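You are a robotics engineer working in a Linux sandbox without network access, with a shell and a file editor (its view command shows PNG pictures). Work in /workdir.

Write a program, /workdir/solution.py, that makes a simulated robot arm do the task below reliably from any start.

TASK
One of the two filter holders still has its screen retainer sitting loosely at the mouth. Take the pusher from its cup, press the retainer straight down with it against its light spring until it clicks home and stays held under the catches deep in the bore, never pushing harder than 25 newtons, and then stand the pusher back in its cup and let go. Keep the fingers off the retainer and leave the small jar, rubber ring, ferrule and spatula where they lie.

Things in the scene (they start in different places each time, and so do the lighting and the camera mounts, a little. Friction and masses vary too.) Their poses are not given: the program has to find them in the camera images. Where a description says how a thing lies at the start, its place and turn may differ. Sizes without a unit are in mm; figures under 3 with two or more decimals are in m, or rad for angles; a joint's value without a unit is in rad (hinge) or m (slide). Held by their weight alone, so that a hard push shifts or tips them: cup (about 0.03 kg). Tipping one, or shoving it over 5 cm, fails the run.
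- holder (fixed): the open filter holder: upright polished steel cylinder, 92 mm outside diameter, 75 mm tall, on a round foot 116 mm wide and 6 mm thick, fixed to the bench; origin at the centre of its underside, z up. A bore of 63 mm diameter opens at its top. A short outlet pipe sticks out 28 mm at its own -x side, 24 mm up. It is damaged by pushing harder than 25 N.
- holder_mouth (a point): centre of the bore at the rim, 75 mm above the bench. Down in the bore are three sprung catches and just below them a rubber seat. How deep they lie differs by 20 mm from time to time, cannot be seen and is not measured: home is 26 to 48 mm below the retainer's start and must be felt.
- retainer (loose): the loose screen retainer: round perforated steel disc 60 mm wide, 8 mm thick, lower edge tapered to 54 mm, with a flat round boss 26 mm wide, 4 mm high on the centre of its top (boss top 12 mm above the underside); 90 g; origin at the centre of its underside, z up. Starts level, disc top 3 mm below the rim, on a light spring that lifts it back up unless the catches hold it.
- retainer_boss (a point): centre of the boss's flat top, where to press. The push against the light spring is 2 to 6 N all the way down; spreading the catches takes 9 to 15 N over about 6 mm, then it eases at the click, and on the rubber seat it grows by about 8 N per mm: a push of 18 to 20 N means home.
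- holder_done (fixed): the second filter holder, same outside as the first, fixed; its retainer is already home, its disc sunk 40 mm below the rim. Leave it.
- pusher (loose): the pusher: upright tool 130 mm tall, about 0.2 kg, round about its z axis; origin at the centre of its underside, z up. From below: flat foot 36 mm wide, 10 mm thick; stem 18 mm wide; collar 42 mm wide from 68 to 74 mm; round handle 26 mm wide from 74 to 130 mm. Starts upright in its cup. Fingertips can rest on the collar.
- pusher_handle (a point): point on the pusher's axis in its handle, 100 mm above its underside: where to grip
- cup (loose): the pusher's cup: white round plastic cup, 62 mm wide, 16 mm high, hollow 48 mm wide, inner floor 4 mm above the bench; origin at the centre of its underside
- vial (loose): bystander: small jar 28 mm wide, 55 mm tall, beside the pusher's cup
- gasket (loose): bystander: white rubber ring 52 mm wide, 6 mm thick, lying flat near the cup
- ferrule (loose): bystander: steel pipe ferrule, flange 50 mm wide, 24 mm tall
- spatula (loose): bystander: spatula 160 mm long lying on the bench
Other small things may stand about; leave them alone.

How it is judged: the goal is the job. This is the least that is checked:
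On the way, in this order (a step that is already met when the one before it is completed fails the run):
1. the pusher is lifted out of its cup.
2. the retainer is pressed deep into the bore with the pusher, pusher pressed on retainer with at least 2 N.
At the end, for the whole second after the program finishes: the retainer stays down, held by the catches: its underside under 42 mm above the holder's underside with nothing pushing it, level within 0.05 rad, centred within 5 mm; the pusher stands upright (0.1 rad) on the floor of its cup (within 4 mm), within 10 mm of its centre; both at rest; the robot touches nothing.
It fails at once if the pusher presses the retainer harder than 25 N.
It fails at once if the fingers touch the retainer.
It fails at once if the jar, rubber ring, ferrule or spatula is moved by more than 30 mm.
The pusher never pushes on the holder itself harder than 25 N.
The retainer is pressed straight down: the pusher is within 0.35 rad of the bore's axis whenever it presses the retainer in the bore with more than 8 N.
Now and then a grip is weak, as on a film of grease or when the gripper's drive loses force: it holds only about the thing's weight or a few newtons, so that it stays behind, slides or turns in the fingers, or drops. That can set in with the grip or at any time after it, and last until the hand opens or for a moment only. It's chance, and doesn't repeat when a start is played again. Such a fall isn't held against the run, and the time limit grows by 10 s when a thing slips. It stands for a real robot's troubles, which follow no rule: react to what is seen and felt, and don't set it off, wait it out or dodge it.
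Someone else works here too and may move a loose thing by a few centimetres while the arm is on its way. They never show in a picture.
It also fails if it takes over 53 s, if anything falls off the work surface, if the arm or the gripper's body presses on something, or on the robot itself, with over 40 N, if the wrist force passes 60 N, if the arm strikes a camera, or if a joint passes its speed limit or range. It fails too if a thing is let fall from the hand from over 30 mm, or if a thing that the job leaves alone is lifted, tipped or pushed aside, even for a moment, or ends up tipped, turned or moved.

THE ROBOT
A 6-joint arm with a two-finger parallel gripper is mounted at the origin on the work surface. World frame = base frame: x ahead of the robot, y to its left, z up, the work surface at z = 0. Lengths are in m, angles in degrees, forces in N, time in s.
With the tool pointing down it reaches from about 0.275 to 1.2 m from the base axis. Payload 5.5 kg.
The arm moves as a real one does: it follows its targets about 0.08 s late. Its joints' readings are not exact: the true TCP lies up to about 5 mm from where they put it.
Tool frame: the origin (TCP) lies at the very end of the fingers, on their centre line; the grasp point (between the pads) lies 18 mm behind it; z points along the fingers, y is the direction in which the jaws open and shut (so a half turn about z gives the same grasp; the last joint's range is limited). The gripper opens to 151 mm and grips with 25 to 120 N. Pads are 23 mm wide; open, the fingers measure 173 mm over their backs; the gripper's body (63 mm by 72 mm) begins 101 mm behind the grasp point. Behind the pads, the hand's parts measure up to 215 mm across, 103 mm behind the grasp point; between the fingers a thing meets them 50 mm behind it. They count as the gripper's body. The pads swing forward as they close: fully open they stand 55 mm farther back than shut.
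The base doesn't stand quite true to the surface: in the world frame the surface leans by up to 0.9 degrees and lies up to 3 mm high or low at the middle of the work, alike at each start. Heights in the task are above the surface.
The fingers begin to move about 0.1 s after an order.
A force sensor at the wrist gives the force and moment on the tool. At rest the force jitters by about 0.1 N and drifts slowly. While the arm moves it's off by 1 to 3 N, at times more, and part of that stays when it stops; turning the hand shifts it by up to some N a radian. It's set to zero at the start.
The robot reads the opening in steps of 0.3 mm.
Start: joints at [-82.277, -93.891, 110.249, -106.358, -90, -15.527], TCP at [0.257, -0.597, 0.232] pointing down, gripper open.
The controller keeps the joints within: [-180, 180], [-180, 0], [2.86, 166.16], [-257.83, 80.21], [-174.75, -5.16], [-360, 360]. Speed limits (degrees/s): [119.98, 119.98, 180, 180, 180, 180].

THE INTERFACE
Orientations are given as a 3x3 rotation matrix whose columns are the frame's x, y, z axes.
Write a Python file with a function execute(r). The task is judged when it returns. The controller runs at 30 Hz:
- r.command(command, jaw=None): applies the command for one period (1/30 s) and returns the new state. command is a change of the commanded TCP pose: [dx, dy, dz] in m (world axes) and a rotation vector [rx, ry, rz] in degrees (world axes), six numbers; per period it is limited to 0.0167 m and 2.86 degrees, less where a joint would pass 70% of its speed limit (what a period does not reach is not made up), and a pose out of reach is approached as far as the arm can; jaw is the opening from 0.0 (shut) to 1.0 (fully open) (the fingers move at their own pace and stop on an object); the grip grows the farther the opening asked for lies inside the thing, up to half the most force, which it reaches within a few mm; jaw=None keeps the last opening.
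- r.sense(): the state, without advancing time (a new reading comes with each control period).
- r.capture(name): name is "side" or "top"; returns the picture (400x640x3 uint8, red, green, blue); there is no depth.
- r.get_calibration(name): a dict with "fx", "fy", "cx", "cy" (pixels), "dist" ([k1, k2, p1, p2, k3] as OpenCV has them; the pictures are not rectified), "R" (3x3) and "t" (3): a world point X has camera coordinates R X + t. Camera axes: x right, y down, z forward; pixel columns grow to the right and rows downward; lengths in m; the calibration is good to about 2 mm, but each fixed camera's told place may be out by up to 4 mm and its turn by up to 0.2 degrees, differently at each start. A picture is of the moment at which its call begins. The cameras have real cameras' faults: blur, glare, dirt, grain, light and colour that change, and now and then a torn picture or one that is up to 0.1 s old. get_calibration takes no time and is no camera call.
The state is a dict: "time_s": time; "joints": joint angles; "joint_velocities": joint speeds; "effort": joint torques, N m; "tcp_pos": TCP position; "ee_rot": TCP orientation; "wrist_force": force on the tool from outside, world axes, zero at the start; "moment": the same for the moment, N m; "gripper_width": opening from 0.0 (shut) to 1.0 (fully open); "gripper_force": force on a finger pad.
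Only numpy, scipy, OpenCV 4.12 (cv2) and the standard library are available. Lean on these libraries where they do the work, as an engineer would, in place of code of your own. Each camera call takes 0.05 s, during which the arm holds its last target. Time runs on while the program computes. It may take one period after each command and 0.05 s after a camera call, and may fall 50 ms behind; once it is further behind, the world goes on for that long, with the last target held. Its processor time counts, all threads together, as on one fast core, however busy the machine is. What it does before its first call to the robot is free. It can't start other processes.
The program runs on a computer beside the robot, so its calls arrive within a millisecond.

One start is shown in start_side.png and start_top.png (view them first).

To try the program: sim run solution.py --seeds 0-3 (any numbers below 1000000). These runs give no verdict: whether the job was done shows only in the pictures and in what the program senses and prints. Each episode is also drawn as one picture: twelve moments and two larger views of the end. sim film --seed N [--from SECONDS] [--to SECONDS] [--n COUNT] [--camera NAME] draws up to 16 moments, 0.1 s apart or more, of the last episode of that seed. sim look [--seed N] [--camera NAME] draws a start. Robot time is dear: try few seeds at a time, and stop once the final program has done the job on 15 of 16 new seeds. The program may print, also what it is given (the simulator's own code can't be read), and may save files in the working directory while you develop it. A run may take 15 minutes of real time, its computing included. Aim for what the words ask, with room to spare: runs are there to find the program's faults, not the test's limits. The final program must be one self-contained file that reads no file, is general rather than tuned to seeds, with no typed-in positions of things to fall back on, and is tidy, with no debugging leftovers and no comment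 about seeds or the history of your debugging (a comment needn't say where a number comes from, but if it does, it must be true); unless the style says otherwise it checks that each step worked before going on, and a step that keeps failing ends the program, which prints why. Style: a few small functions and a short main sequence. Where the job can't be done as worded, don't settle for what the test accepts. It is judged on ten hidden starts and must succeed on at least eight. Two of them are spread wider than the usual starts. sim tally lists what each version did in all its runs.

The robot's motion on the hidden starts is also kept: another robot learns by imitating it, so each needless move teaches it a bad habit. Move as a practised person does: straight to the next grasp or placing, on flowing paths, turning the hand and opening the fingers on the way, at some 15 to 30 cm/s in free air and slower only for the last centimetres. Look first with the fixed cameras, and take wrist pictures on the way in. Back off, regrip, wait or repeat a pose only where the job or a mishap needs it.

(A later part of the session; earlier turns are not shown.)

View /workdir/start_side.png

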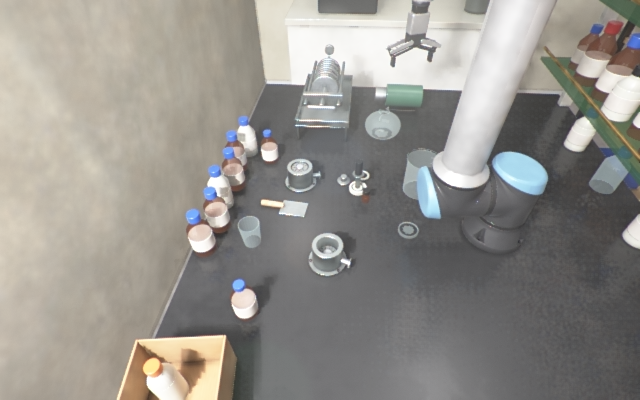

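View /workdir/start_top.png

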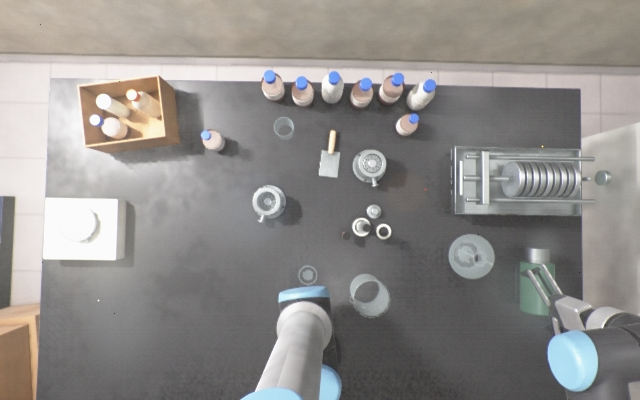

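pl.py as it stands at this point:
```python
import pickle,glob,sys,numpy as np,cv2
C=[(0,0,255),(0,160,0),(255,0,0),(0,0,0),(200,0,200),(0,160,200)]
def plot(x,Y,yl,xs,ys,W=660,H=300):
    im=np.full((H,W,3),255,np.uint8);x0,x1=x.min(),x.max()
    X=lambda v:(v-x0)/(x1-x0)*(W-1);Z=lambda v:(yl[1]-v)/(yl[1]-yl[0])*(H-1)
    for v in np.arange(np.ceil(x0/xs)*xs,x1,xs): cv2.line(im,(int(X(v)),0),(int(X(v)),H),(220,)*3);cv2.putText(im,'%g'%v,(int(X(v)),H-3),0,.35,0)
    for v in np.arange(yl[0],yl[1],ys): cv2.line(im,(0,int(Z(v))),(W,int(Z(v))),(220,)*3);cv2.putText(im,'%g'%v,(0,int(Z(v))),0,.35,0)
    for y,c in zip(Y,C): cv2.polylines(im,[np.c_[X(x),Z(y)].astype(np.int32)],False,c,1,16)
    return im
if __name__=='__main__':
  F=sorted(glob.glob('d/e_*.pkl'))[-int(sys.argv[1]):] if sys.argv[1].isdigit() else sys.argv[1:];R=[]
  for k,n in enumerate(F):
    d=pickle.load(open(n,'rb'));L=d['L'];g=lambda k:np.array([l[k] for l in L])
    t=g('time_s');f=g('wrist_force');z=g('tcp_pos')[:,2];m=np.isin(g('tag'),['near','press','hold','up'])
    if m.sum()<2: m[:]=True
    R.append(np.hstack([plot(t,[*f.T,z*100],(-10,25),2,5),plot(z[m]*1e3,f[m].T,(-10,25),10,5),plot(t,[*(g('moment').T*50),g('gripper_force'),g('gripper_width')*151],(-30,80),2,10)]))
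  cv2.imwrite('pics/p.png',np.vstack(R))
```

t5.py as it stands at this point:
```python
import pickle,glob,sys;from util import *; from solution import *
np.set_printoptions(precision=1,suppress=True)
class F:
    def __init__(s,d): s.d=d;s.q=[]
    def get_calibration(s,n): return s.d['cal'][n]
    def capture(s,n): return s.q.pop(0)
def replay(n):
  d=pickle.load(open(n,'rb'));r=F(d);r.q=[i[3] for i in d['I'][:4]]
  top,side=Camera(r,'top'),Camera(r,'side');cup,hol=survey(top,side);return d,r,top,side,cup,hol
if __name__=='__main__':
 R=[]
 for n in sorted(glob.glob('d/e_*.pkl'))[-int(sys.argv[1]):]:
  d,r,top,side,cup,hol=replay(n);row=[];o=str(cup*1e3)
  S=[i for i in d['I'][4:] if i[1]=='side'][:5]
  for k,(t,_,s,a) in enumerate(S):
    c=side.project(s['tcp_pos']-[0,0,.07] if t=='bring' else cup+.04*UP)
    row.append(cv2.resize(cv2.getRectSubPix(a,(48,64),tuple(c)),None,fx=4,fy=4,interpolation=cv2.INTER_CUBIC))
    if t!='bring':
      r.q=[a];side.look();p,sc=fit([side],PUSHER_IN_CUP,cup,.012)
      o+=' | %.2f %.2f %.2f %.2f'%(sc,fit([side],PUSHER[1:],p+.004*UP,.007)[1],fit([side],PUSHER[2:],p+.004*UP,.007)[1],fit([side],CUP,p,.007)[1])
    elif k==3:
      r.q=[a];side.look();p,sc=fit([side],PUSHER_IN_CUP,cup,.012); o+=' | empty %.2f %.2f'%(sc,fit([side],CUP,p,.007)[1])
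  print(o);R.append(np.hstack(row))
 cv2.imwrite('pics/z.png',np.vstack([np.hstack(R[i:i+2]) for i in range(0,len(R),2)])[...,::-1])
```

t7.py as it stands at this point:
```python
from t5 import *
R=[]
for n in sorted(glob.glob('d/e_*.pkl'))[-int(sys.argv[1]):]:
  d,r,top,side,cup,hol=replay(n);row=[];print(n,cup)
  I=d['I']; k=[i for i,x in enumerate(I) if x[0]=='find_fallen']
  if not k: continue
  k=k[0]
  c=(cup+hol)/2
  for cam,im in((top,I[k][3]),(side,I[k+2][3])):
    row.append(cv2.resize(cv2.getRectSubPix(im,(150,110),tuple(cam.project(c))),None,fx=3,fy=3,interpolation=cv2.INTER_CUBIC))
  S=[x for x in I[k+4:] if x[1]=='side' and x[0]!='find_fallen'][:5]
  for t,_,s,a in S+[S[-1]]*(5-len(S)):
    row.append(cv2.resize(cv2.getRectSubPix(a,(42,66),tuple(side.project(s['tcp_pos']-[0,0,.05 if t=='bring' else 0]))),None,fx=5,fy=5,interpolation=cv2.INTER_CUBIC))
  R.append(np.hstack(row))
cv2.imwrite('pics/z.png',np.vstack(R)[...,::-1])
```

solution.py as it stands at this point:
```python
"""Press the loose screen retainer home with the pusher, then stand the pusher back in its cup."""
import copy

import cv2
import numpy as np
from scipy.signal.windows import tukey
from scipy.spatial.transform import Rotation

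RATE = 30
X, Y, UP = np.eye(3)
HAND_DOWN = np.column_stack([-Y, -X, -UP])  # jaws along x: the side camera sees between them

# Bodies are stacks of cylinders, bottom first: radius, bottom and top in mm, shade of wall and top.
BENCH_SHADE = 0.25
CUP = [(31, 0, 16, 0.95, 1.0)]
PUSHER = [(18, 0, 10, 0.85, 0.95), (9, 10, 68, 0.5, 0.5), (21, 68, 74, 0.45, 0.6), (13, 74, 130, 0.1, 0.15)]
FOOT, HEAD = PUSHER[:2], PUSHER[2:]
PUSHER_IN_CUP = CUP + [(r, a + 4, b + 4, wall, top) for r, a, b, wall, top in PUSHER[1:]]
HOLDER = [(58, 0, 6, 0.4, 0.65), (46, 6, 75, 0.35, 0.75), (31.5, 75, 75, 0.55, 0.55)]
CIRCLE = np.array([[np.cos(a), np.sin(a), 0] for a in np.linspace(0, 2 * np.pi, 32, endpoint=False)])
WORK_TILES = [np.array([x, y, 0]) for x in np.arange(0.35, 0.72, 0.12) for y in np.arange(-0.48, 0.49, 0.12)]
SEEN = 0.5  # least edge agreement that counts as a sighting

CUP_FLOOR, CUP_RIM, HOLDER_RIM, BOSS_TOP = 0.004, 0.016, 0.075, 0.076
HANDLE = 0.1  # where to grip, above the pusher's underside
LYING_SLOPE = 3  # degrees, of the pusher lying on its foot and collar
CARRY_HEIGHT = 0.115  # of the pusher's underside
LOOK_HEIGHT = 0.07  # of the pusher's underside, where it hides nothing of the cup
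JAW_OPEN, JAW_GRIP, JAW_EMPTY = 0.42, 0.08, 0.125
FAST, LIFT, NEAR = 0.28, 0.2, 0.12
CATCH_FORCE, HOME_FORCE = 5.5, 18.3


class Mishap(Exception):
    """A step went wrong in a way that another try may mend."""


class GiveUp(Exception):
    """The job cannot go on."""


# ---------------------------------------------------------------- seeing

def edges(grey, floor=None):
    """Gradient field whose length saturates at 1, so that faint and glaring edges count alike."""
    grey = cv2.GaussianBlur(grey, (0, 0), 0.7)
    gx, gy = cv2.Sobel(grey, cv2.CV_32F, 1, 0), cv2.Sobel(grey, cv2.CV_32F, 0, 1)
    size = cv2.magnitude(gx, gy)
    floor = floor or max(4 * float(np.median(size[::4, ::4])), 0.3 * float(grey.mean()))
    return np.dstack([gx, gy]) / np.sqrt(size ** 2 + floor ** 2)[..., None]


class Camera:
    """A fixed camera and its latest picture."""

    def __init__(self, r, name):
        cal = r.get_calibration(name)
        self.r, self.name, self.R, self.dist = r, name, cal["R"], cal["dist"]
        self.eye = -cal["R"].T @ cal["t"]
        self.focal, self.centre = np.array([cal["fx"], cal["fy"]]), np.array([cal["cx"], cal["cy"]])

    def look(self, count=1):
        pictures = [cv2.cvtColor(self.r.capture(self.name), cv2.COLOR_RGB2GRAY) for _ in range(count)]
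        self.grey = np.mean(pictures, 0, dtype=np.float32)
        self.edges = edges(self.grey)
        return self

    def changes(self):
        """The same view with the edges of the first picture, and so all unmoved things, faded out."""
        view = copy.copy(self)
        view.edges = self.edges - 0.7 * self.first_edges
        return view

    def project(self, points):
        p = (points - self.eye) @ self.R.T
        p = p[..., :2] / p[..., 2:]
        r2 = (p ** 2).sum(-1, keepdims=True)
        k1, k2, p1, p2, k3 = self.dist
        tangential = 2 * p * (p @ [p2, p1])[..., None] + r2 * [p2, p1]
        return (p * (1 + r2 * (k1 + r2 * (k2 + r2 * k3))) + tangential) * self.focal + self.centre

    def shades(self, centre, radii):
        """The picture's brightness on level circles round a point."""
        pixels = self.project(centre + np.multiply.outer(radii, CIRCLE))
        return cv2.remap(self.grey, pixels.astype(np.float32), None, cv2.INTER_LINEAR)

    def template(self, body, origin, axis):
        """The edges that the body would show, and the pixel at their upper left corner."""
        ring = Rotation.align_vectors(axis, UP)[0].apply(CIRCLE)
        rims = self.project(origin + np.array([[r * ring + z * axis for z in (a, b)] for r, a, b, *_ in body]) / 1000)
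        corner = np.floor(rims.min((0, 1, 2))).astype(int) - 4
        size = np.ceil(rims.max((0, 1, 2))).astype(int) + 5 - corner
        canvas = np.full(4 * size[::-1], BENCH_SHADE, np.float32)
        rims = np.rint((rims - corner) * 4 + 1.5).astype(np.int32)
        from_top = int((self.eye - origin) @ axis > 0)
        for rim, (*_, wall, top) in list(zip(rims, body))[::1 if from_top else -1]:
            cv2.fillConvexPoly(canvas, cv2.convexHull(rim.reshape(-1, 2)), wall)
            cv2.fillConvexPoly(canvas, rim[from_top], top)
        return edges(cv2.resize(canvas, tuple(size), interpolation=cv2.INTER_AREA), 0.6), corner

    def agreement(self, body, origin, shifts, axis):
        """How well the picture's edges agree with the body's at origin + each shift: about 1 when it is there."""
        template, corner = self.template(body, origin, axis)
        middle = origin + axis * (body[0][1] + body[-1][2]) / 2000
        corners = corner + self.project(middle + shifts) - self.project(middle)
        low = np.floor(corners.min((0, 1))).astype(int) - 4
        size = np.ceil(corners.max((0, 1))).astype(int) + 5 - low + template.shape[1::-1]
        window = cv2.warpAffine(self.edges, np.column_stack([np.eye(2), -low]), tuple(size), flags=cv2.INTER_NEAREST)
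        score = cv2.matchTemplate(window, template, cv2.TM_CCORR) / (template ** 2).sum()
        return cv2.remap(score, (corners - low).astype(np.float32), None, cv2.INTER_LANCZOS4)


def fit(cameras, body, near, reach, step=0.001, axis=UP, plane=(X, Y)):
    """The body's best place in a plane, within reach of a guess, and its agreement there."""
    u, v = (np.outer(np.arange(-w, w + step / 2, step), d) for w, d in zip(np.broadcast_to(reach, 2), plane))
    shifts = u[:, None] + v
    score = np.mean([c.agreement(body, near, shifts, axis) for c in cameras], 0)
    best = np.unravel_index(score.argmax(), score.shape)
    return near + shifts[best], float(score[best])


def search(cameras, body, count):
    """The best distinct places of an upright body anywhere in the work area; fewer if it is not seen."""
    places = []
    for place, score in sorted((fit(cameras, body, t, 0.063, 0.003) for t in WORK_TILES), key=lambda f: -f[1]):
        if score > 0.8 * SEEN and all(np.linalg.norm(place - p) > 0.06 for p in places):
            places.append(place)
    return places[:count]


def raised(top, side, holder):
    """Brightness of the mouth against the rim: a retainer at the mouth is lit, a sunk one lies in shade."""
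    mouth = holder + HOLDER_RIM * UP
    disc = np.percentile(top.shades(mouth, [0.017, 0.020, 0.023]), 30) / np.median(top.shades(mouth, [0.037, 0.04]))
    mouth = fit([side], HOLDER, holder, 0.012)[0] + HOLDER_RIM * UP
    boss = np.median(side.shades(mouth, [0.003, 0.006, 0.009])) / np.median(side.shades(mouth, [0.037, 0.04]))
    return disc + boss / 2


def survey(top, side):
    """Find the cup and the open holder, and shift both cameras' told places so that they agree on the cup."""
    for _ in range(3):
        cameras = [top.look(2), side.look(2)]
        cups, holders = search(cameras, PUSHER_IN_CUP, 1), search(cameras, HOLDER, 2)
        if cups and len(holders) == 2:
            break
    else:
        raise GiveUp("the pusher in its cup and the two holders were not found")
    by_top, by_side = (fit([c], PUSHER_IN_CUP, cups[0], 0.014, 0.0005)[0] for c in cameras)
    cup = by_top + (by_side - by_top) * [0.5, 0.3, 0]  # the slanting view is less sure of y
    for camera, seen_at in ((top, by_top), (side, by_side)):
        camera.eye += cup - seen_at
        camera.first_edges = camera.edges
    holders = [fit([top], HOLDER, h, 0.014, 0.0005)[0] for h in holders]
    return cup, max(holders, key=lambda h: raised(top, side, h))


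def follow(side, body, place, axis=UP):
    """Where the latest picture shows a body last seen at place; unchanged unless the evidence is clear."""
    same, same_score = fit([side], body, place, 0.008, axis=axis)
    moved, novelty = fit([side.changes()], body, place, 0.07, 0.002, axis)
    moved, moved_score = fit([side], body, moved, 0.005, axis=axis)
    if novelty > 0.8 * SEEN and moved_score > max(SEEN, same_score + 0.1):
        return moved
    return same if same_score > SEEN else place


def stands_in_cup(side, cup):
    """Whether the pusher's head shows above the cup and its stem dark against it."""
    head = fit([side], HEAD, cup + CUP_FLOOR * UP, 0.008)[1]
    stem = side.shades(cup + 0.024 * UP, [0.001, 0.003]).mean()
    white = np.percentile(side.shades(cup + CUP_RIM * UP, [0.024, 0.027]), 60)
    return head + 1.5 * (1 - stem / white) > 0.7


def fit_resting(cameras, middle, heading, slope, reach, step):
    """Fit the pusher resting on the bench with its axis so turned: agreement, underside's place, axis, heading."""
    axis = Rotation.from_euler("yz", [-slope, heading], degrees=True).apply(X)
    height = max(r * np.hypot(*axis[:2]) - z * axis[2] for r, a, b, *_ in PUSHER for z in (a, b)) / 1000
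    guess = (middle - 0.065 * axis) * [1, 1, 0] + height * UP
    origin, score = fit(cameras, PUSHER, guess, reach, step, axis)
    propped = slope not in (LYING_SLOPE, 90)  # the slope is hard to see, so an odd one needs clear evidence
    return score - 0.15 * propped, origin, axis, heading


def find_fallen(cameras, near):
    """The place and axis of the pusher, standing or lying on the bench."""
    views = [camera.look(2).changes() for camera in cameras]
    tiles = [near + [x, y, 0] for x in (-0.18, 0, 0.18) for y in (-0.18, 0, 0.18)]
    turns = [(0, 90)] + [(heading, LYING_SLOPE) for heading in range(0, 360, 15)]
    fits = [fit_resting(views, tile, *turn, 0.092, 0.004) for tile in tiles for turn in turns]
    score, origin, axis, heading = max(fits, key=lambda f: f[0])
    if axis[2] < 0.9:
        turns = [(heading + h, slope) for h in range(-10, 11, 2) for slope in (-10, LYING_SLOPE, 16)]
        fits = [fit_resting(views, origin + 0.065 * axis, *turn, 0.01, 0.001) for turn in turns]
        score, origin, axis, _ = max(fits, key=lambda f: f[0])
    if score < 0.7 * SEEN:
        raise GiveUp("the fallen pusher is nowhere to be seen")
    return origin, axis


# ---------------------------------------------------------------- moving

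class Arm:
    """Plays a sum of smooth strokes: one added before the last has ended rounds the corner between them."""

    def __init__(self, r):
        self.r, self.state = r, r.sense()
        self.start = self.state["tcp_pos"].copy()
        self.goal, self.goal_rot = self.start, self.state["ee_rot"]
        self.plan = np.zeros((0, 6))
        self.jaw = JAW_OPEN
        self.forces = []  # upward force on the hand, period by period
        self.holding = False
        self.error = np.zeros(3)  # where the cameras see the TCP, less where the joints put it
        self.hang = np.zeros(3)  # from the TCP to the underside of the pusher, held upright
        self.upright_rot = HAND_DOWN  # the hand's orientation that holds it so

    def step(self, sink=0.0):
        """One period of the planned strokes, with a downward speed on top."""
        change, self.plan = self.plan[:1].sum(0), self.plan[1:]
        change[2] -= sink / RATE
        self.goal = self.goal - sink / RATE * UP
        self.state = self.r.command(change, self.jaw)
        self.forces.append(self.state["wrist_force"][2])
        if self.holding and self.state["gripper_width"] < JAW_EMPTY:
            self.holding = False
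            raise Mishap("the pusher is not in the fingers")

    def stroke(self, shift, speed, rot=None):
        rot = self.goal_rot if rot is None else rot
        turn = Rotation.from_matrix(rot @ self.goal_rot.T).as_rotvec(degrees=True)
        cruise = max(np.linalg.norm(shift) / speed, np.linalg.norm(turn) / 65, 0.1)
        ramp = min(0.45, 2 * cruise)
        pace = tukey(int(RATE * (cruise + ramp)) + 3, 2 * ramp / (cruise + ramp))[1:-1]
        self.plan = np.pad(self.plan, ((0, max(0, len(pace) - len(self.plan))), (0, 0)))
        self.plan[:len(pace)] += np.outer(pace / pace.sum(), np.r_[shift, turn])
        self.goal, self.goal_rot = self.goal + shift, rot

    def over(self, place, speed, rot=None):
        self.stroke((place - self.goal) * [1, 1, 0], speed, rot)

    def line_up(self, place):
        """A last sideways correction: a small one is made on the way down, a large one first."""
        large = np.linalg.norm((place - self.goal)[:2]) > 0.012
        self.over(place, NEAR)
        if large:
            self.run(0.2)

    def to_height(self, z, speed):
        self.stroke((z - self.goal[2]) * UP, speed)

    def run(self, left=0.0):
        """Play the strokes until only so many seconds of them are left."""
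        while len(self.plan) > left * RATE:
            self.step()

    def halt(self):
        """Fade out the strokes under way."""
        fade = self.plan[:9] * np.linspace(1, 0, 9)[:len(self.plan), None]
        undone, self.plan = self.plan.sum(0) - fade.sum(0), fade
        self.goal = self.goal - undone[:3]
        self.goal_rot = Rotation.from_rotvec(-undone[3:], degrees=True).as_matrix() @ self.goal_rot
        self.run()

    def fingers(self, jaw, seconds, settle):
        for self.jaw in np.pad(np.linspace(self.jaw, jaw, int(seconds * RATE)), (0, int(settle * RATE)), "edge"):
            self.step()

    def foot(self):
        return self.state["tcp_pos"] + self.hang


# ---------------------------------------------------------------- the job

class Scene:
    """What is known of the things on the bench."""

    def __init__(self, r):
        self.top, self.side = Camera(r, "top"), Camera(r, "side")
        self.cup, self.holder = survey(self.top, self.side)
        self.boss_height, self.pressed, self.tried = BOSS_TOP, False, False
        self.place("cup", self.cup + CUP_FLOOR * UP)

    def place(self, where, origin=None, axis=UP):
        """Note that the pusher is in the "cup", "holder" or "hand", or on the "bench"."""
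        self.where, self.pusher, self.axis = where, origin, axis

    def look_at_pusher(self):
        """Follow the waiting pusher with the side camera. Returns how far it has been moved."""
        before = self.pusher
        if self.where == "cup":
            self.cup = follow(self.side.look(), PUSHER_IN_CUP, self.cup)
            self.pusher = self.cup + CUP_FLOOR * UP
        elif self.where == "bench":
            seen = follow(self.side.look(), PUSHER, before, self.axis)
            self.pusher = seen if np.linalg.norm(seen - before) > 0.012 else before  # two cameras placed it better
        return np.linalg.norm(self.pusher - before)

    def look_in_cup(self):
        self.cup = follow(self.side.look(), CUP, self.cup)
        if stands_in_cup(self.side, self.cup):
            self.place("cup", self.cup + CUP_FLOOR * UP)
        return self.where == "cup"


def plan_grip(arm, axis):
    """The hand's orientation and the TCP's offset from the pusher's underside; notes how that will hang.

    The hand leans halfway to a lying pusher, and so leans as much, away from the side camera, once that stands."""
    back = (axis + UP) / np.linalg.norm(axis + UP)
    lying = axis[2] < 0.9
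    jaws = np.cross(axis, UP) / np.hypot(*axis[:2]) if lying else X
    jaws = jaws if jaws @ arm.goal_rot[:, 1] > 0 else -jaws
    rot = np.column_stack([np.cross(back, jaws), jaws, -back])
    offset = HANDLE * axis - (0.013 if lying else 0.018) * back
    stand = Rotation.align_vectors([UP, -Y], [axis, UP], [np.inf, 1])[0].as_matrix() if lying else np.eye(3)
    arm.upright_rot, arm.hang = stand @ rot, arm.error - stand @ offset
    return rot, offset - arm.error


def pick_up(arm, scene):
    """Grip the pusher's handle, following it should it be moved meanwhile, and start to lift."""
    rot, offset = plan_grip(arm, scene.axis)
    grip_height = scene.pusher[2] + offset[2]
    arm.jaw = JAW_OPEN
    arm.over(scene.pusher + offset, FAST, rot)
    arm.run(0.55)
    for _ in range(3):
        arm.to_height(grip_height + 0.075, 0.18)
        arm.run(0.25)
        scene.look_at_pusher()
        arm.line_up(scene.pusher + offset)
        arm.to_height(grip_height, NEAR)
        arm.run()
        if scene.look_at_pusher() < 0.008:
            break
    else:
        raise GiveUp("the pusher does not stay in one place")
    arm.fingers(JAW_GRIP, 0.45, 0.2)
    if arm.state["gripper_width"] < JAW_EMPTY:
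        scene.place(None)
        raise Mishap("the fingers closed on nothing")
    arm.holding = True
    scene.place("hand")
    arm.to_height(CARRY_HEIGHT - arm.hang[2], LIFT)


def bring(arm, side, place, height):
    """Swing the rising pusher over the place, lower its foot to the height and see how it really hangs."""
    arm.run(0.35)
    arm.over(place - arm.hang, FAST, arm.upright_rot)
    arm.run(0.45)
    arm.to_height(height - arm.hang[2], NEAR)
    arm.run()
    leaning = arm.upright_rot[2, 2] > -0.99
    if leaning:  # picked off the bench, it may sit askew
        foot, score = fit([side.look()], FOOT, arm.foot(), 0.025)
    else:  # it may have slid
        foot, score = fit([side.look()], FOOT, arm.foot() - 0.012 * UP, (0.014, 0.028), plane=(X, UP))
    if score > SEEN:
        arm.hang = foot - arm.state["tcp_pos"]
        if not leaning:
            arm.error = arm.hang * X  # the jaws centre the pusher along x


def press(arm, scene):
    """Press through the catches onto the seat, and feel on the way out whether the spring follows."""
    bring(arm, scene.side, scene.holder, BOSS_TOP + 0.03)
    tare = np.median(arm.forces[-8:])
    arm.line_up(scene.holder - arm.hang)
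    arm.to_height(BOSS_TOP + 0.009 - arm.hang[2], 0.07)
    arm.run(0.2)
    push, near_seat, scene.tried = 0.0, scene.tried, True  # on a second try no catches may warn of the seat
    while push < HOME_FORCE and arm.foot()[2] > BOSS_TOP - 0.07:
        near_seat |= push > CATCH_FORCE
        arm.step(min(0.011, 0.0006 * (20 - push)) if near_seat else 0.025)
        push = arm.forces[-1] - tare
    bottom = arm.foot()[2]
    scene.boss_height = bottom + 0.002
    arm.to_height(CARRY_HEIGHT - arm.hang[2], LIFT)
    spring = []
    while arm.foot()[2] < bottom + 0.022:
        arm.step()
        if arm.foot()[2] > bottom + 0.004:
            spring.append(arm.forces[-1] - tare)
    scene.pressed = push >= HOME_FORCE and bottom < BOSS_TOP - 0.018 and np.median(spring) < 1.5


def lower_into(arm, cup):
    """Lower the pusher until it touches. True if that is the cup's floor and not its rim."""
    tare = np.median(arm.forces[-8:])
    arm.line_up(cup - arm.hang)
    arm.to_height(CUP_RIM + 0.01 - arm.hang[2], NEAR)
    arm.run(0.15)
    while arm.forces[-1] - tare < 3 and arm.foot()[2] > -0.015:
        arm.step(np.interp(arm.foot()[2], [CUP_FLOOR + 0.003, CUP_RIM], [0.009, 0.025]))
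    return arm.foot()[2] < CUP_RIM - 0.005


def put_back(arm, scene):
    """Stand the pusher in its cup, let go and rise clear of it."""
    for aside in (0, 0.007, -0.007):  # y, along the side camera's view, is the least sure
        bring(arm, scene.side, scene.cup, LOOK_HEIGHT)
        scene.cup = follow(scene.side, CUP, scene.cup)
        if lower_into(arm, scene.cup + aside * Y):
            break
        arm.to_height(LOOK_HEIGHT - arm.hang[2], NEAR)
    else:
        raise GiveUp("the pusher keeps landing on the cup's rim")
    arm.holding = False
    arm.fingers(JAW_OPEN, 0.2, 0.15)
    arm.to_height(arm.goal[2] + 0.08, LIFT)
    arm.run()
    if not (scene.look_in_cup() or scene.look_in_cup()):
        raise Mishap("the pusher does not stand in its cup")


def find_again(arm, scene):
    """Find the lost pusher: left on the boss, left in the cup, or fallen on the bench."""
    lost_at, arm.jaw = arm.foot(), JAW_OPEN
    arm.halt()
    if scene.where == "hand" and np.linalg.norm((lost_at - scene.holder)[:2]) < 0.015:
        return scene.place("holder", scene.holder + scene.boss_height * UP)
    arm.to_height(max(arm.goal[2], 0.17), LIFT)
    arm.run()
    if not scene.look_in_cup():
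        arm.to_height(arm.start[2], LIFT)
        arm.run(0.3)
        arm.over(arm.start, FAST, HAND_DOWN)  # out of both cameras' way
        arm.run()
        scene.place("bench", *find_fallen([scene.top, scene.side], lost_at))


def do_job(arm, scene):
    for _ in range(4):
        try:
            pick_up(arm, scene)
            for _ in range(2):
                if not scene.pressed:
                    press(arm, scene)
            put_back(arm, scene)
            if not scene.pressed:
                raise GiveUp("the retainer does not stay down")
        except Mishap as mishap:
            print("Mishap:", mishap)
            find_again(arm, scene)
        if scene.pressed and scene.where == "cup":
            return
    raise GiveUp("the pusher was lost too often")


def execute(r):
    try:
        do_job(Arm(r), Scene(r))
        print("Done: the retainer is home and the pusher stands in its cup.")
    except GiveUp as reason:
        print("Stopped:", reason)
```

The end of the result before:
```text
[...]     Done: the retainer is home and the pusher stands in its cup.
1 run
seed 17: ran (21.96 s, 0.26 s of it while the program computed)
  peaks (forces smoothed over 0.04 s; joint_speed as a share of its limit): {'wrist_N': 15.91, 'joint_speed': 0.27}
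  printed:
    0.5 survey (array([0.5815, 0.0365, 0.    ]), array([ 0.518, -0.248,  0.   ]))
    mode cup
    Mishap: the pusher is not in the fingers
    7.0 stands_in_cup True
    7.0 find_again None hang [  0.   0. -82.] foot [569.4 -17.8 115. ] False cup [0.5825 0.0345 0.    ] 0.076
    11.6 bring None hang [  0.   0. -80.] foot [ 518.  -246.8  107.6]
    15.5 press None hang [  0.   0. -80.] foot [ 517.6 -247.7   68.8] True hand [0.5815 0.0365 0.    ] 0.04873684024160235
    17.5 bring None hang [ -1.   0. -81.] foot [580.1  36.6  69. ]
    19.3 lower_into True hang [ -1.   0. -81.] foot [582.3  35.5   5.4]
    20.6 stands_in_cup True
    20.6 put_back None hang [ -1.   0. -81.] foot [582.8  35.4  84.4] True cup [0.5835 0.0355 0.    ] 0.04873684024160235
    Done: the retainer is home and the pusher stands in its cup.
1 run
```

```bash
cd /workdir; python3 - <<'E'
s=open('solution.py').read()
def rep(a,b):
    global s
    assert s.count(a)==1,a
    s=s.replace(a,b)
rep(s[s.index('    arm.to_height(max(arm.goal[2], 0.17)'):s.index('def do_job')],'''    if np.linalg.norm((arm.goal - scene.cup)[:2]) < 0.07:
        arm.to_height(max(arm.goal[2], 0.165), LIFT)
        arm.run()
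        if scene.look_in_cup():
            return
    arm.to_height(arm.start[2], LIFT)
    arm.run(0.3)
    arm.over(arm.start, FAST, HAND_DOWN)  # out of both cameras' way
    arm.run()
    if not scene.look_in_cup():
        scene.place("bench", *find_fallen([scene.top, scene.side], lost_at))


''')
rep('[0.009, 0.025]','[0.009, 0.02]')
open('solution.py','w').write(s)
E
sed -i 's/>15.5/>14.5/' hook.txt
(cat solution.py wrap.txt hook.txt; echo "MODES=['bore']") > dbg2.py; sim run dbg2.py --seeds 16 | grep -v drawn
cat solution.py wrap.txt > dbg.py; sim run dbg.py --seeds 100-111 | grep -v -e drawn -e printed -e stands_in | cut -c1-150; python3 pl.py 12
```

```text
seed 16: ran (20.08 s, 0.27 s of it while the program computed)
  peaks (forces smoothed over 0.04 s; joint_speed as a share of its limit): {'wrist_N': 15.87, 'joint_speed': 0.26}
  printed:
    0.5 survey (array([ 0.5543, -0.0993,  0.    ]), array([0.454, 0.178, 0.   ]))
    mode bore
    7.2 bring None hang [  1.   0. -86.] foot [455.  177.1 101.7]
    12.8 press None hang [  1.   0. -86.] foot [453.5 178.   51.1] True hand [ 0.5543 -0.0993  0.    ] 0.02745634042688362
    15.0 bring None hang [  4.   0. -73.] foot [556.9 -99.1  83.1]
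    17.4 lower_into True hang [  4.   0. -73.] foot [ 558.1 -100.2    2.6]
    18.7 stands_in_cup True
    18.7 put_back None hang [  4.   0. -73.] foot [ 558.5 -100.4   81.7] True cup [ 0.5573 -0.0993  0.    ] 0.02745634042688362
    Done: the retainer is home and the pusher stands in its cup.
1 run
seed 100: ran (18.72 s, 0.27 s of it while the program computed)
  peaks (forces smoothed over 0.04 s; joint_speed as a share of its limit): {'wrist_N': 16.32, 'joint_speed': 0.32}
    0.5 survey (array([ 0.436 , -0.0182,  0.    ]), array([ 0.6075, -0.233 ,  0.    ]))
    7.2 bring None hang [  1.   0. -86.] foot [ 607.6 -232.1  101.6]
    11.8 press None hang [  1.   0. -86.] foot [ 607.1 -232.7   57.5] True hand [ 0.436  -0.0182  0.    ] 0.033892537424306896
    13.8 bring None hang [  1.   0. -83.] foot [435.7 -18.   73.1]
    16.1 lower_into True hang [  1.   0. -83.] foot [437.9 -18.2   3.3]
    17.3 put_back None hang [  1.   0. -83.] foot [438.3 -18.3  82.2] True cup [ 0.438  -0.0172  0.    ] 0.033892537424306896
    Done: the retainer is home and the pusher stands in its cup.
seed 101: ran (18.06 s, 0.28 s of it while the program computed)
  peaks (forces smoothed over 0.04 s; joint_speed as a share of its limit): {'wrist_N': 16.39, 'joint_speed': 0.36}
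    0.5 survey (array([0.4207, 0.1119, 0.    ]), array([0.524, 0.318, 0.   ]))
    7.5 bring None hang [  0.   0. -84.] foot [523.3 317.  103.7]
    11.6 press None hang [  0.   0. -84.] foot [523.5 317.9  62.2] True hand [0.4207 0.1119 0.    ] 0.042142837517831544
    13.4 bring None hang [  1.   0. -80.] foot [421.4 111.9  74.1]
    15.4 lower_into True hang [  1.   0. -80.] foot [422.6 112.9   6.3]
    16.7 put_back None hang [  1.   0. -80.] foot [423.  112.9  85.2] True cup [0.4227 0.1119 0.    ] 0.042142837517831544
    Done: the retainer is home and the pusher stands in its cup.
seed 102: ran (18.06 s, 0.28 s of it while the program computed)
  peaks (forces smoothed over 0.04 s; joint_speed as a share of its limit): {'wrist_N': 16.25, 'joint_speed': 0.32}
    0.5 survey (array([0.4755, 0.0816, 0.    ]), array([ 0.5015, -0.136 ,  0.    ]))
    7.4 bring None hang [  3.   0. -81.] foot [ 504.1 -134.9  106.7]
    11.6 press None hang [  3.   0. -81.] foot [ 501.1 -135.8   63. ] True hand [0.4755 0.0816 0.    ] 0.03839923840332035
    13.4 bring None hang [  2.   0. -81.] foot [474.1  81.7  70.1]
    15.4 lower_into True hang [  2.   0. -81.] foot [475.3  82.6   5.3]
    16.7 put_back None hang [  2.   0. -81.] foot [475.8  82.6  84.3] True cup [0.4765 0.0816 0.    ] 0.03839923840332035
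    Done: the retainer is home and the pusher stands in its cup.
seed 103: ran (18.66 s, 0.28 s of it while the program computed)
  peaks (forces smoothed over 0.04 s; joint_speed as a share of its limit): {'wrist_N': 16.52, 'joint_speed': 0.25}
    0.5 survey (array([ 0.6203, -0.0343,  0.    ]), array([0.5445, 0.212 , 0.    ]))
    7.4 bring None hang [  0.   0. -87.] foot [544.4 211.1 100.7]
    11.8 press None hang [  0.   0. -87.] foot [544.1 212.   63. ] True hand [ 0.6203 -0.0343  0.    ] 0.03849468482982693
    13.7 bring None hang [  1.   0. -83.] foot [620.9 -34.2  74.1]
    16.0 lower_into True hang [  1.   0. -83.] foot [620.2 -33.3   3.3]
    17.3 put_back None hang [  1.   0. -83.] foot [620.5 -33.4  82.3] True cup [ 0.6203 -0.0343  0.    ] 0.03849468482982693
    Done: the retainer is home and the pusher stands in its cup.
seed 104: ran (18.57 s, 0.25 s of it while the program computed)
  peaks (forces smoothed over 0.04 s; joint_speed as a share of its limit): {'wrist_N': 16.73, 'joint_speed': 0.36}
    0.5 survey (array([0.4153, 0.0764, 0.    ]), array([ 0.493, -0.242,  0.   ]))
    7.7 bring None hang [  1.   0. -81.] foot [ 493.5 -240.9  106.7]
    11.9 press None hang [  1.   0. -81.] foot [ 492.7 -241.7   68.4] True hand [0.4153 0.0764 0.    ] 0.0433029150022507
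    14.0 bring None hang [  0.   0. -80.] foot [413.9  76.4  71.1]
    15.9 lower_into True hang [  0.   0. -80.] foot [417.   77.4   6.5]
    17.2 put_back None hang [  0.   0. -80.] foot [417.5  77.3  85.5] True cup [0.4183 0.0764 0.    ] 0.0433029150022507
    Done: the retainer is home and the pusher stands in its cup.
seed 105: ran (19.11 s, 0.26 s of it while the program computed)
  peaks (forces smoothed over 0.04 s; joint_speed as a share of its limit): {'wrist_N': 16.59, 'joint_speed': 0.32}
    0.5 survey (array([0.4818, 0.1144, 0.    ]), array([ 0.556 , -0.2545,  0.    ]))
    8.1 bring None hang [  2.   0. -81.] foot [ 557.6 -253.4  106.7]
    12.2 press None hang [  2.   0. -81.] foot [ 555.7 -254.3   70.6] True hand [0.4818 0.1144 0.    ] 0.046939482066697236
    14.5 bring None hang [  1.   0. -80.] foot [480.4 114.4  71.2]
    16.5 lower_into True hang [  1.   0. -80.] foot [483.6 116.4   6.2]
    17.7 put_back None hang [  1.   0. -80.] foot [484.  116.3  85.2] True cup [0.4838 0.1144 0.    ] 0.046939482066697236
    Done: the retainer is home and the pusher stands in its cup.
seed 106: ran (18.63 s, 0.25 s of it while the program computed)
  peaks (forces smoothed over 0.04 s; joint_speed as a share of its limit): {'wrist_N': 16.27, 'joint_speed': 0.26}
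    0.5 survey (array([0.6085, 0.0237, 0.    ]), array([ 0.626, -0.282,  0.   ]))
    7.7 bring None hang [  4.   0. -81.] foot [ 629.7 -280.9  106.6]
    11.5 press None hang [  4.   0. -81.] foot [ 625.7 -281.8   74.7] True hand [0.6085 0.0237 0.    ] 0.050072516713077
    13.6 bring None hang [  3.   0. -85.] foot [607.1  23.8  66.1]
    16.0 lower_into True hang [  3.   0. -85.] foot [611.3  22.8   1.4]
    17.2 put_back None hang [  3.   0. -85.] foot [611.8  22.6  80.5] True cup [0.6115 0.0227 0.    ] 0.050072516713077
    Done: the retainer is home and the pusher stands in its cup.
seed 107: ran (19.61 s, 0.26 s of it while the program computed)
  peaks (forces smoothed over 0.04 s; joint_speed as a share of its limit): {'wrist_N': 16.41, 'joint_speed': 0.29}
    0.5 survey (array([0.5375, 0.0723, 0.    ]), array([ 0.586 , -0.3015,  0.    ]))
    8.0 bring None hang [  2.   0. -84.] foot [ 587.6 -300.4  103.7]
    12.6 press None hang [  2.   0. -84.] foot [ 585.7 -301.2   57.4] True hand [0.5375 0.0723 0.    ] 0.033683589188047175
    15.0 bring None hang [  1.   0. -80.] foot [536.1  72.3  74.1]
    17.0 lower_into True hang [  1.   0. -80.] foot [536.4  73.3   6.2]
    18.2 put_back None hang [  1.   0. -80.] foot [536.8  73.2  85.2] True cup [0.5375 0.0713 0.    ] 0.033683589188047175
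    Done: the retainer is home and the pusher stands in its cup.
seed 108: ran (17.64 s, 0.26 s of it while the program computed)
  peaks (forces smoothed over 0.04 s; joint_speed as a share of its limit): {'wrist_N': 16.63, 'joint_speed': 0.28}
    0.5 survey (array([ 0.487 , -0.0689,  0.    ]), array([ 0.5065, -0.264 ,  0.    ]))
    6.8 bring None hang [  3.   0. -84.] foot [ 509.2 -262.9  103.7]
    11.1 press None hang [  3.   0. -84.] foot [ 506.2 -263.7   63.6] True hand [ 0.487  -0.0689  0.    ] 0.03947708509111446
    12.8 bring None hang [  2.   0. -82.] foot [485.7 -68.8  72.2]
    15.0 lower_into True hang [  2.   0. -82.] foot [490.  -68.    4.2]
    16.2 put_back None hang [  2.   0. -82.] foot [490.3 -68.1  83.1] True cup [ 0.49   -0.0689  0.    ] 0.03947708509111446
    Done: the retainer is home and the pusher stands in its cup.
seed 109: ran (18.36 s, 0.28 s of it while the program computed)
  peaks (forces smoothed over 0.04 s; joint_speed as a share of its limit): {'wrist_N': 16.08, 'joint_speed': 0.34}
    0.5 survey (array([0.4263, 0.0411, 0.    ]), array([0.4045, 0.27  , 0.    ]))
    7.3 bring None hang [ -1.   0. -85.] foot [403.2 269.  102.7]
    11.7 press None hang [ -1.   0. -85.] foot [404.1 269.9  61.9] True hand [0.4263 0.0411 0.    ] 0.03671450221788489
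    13.5 bring None hang [  1.   0. -82.] foot [427.9  41.2  73.1]
    15.7 lower_into True hang [  1.   0. -82.] foot [429.   42.2   4.4]
    17.0 put_back None hang [  1.   0. -82.] foot [429.5  42.   83.4] True cup [0.4293 0.0411 0.    ] 0.03671450221788489
    Done: the retainer is home and the pusher stands in its cup.
seed 110: ran (20.62 s, 0.28 s of it while the program computed)
  peaks (forces smoothed over 0.04 s; joint_speed as a share of its limit): {'wrist_N': 15.77, 'joint_speed': 0.26}
    0.5 survey (array([ 0.6085, -0.0685,  0.    ]), array([0.4195, 0.311 , 0.    ]))
    7.9 bring None hang [ -2.   0. -99.] foot [417.6 310.   88.7]
    12.7 press None hang [ -2.   0. -99.] foot [419.  310.8  42.6] True hand [ 0.6085 -0.0685  0.    ] 0.017829443908889464
    15.3 bring None hang [  4.   0. -88.] foot [614.1 -68.3  81. ]
    18.0 lower_into True hang [  4.   0. -88.] foot [610.3 -68.4   0.5]
    19.2 put_back None hang [  4.   0. -88.] foot [610.8 -68.6  79.6] True cup [ 0.6105 -0.0685  0.    ] 0.017829443908889464
    Done: the retainer is home and the pusher stands in its cup.
seed 111: ran (18.72 s, 0.28 s of it while the program computed)
  peaks (forces smoothed over 0.04 s; joint_speed as a share of its limit): {'wrist_N': 15.7, 'joint_speed': 0.29}
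    0.5 survey (array([0.5292, 0.0674, 0.    ]), array([0.566, 0.301, 0.   ]))
    7.5 bring None hang [  1.   0. -85.] foot [566.5 299.9 102.6]
    12.0 press None hang [  1.   0. -85.] foot [565.5 300.9  57.6] True hand [0.5292 0.0674 0.    ] 0.0339292246471221
    13.9 bring None hang [  2.   0. -82.] foot [529.8  67.4  73.1]
    16.1 lower_into True hang [  2.   0. -82.] foot [531.   69.4   4.4]
    17.3 put_back None hang [  2.   0. -82.] foot [531.5  69.3  83.5] True cup [0.5312 0.0674 0.    ] 0.0339292246471221
    Done: the retainer is home and the pusher stands in its cup.
12 run
```

View /workdir/pics/p.png

```bash
cd /workdir; cat > t9.py <<'E'
from t5 import *
R=[]
for n in sorted(glob.glob('d/e_*.pkl'))[-int(sys.argv[1]):]:
  d,r,top,side,cup,hol=replay(n);I=d['I'];B=[x for x in I if x[0]=='bring']
  cr=lambda a,c:cv2.resize(cv2.getRectSubPix(a,(54,64),tuple(side.project(c))),None,fx=4,fy=4,interpolation=cv2.INTER_CUBIC)
  R.append(cv2.putText(np.hstack([cr(B[0][3],hol+.08*UP),cr(I[-2][3],hol+.05*UP),cr(I[-2][3],cup+.05*UP)]),'%.3f'%cup[0],(2,15),0,.5,(255,255,0)))
cv2.imwrite('pics/z.png',np.vstack([np.hstack(R[i:i+3]) for i in range(0,len(R),3)])[...,::-1])
E
python3 t9.py 12
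```

View /workdir/pics/z.png

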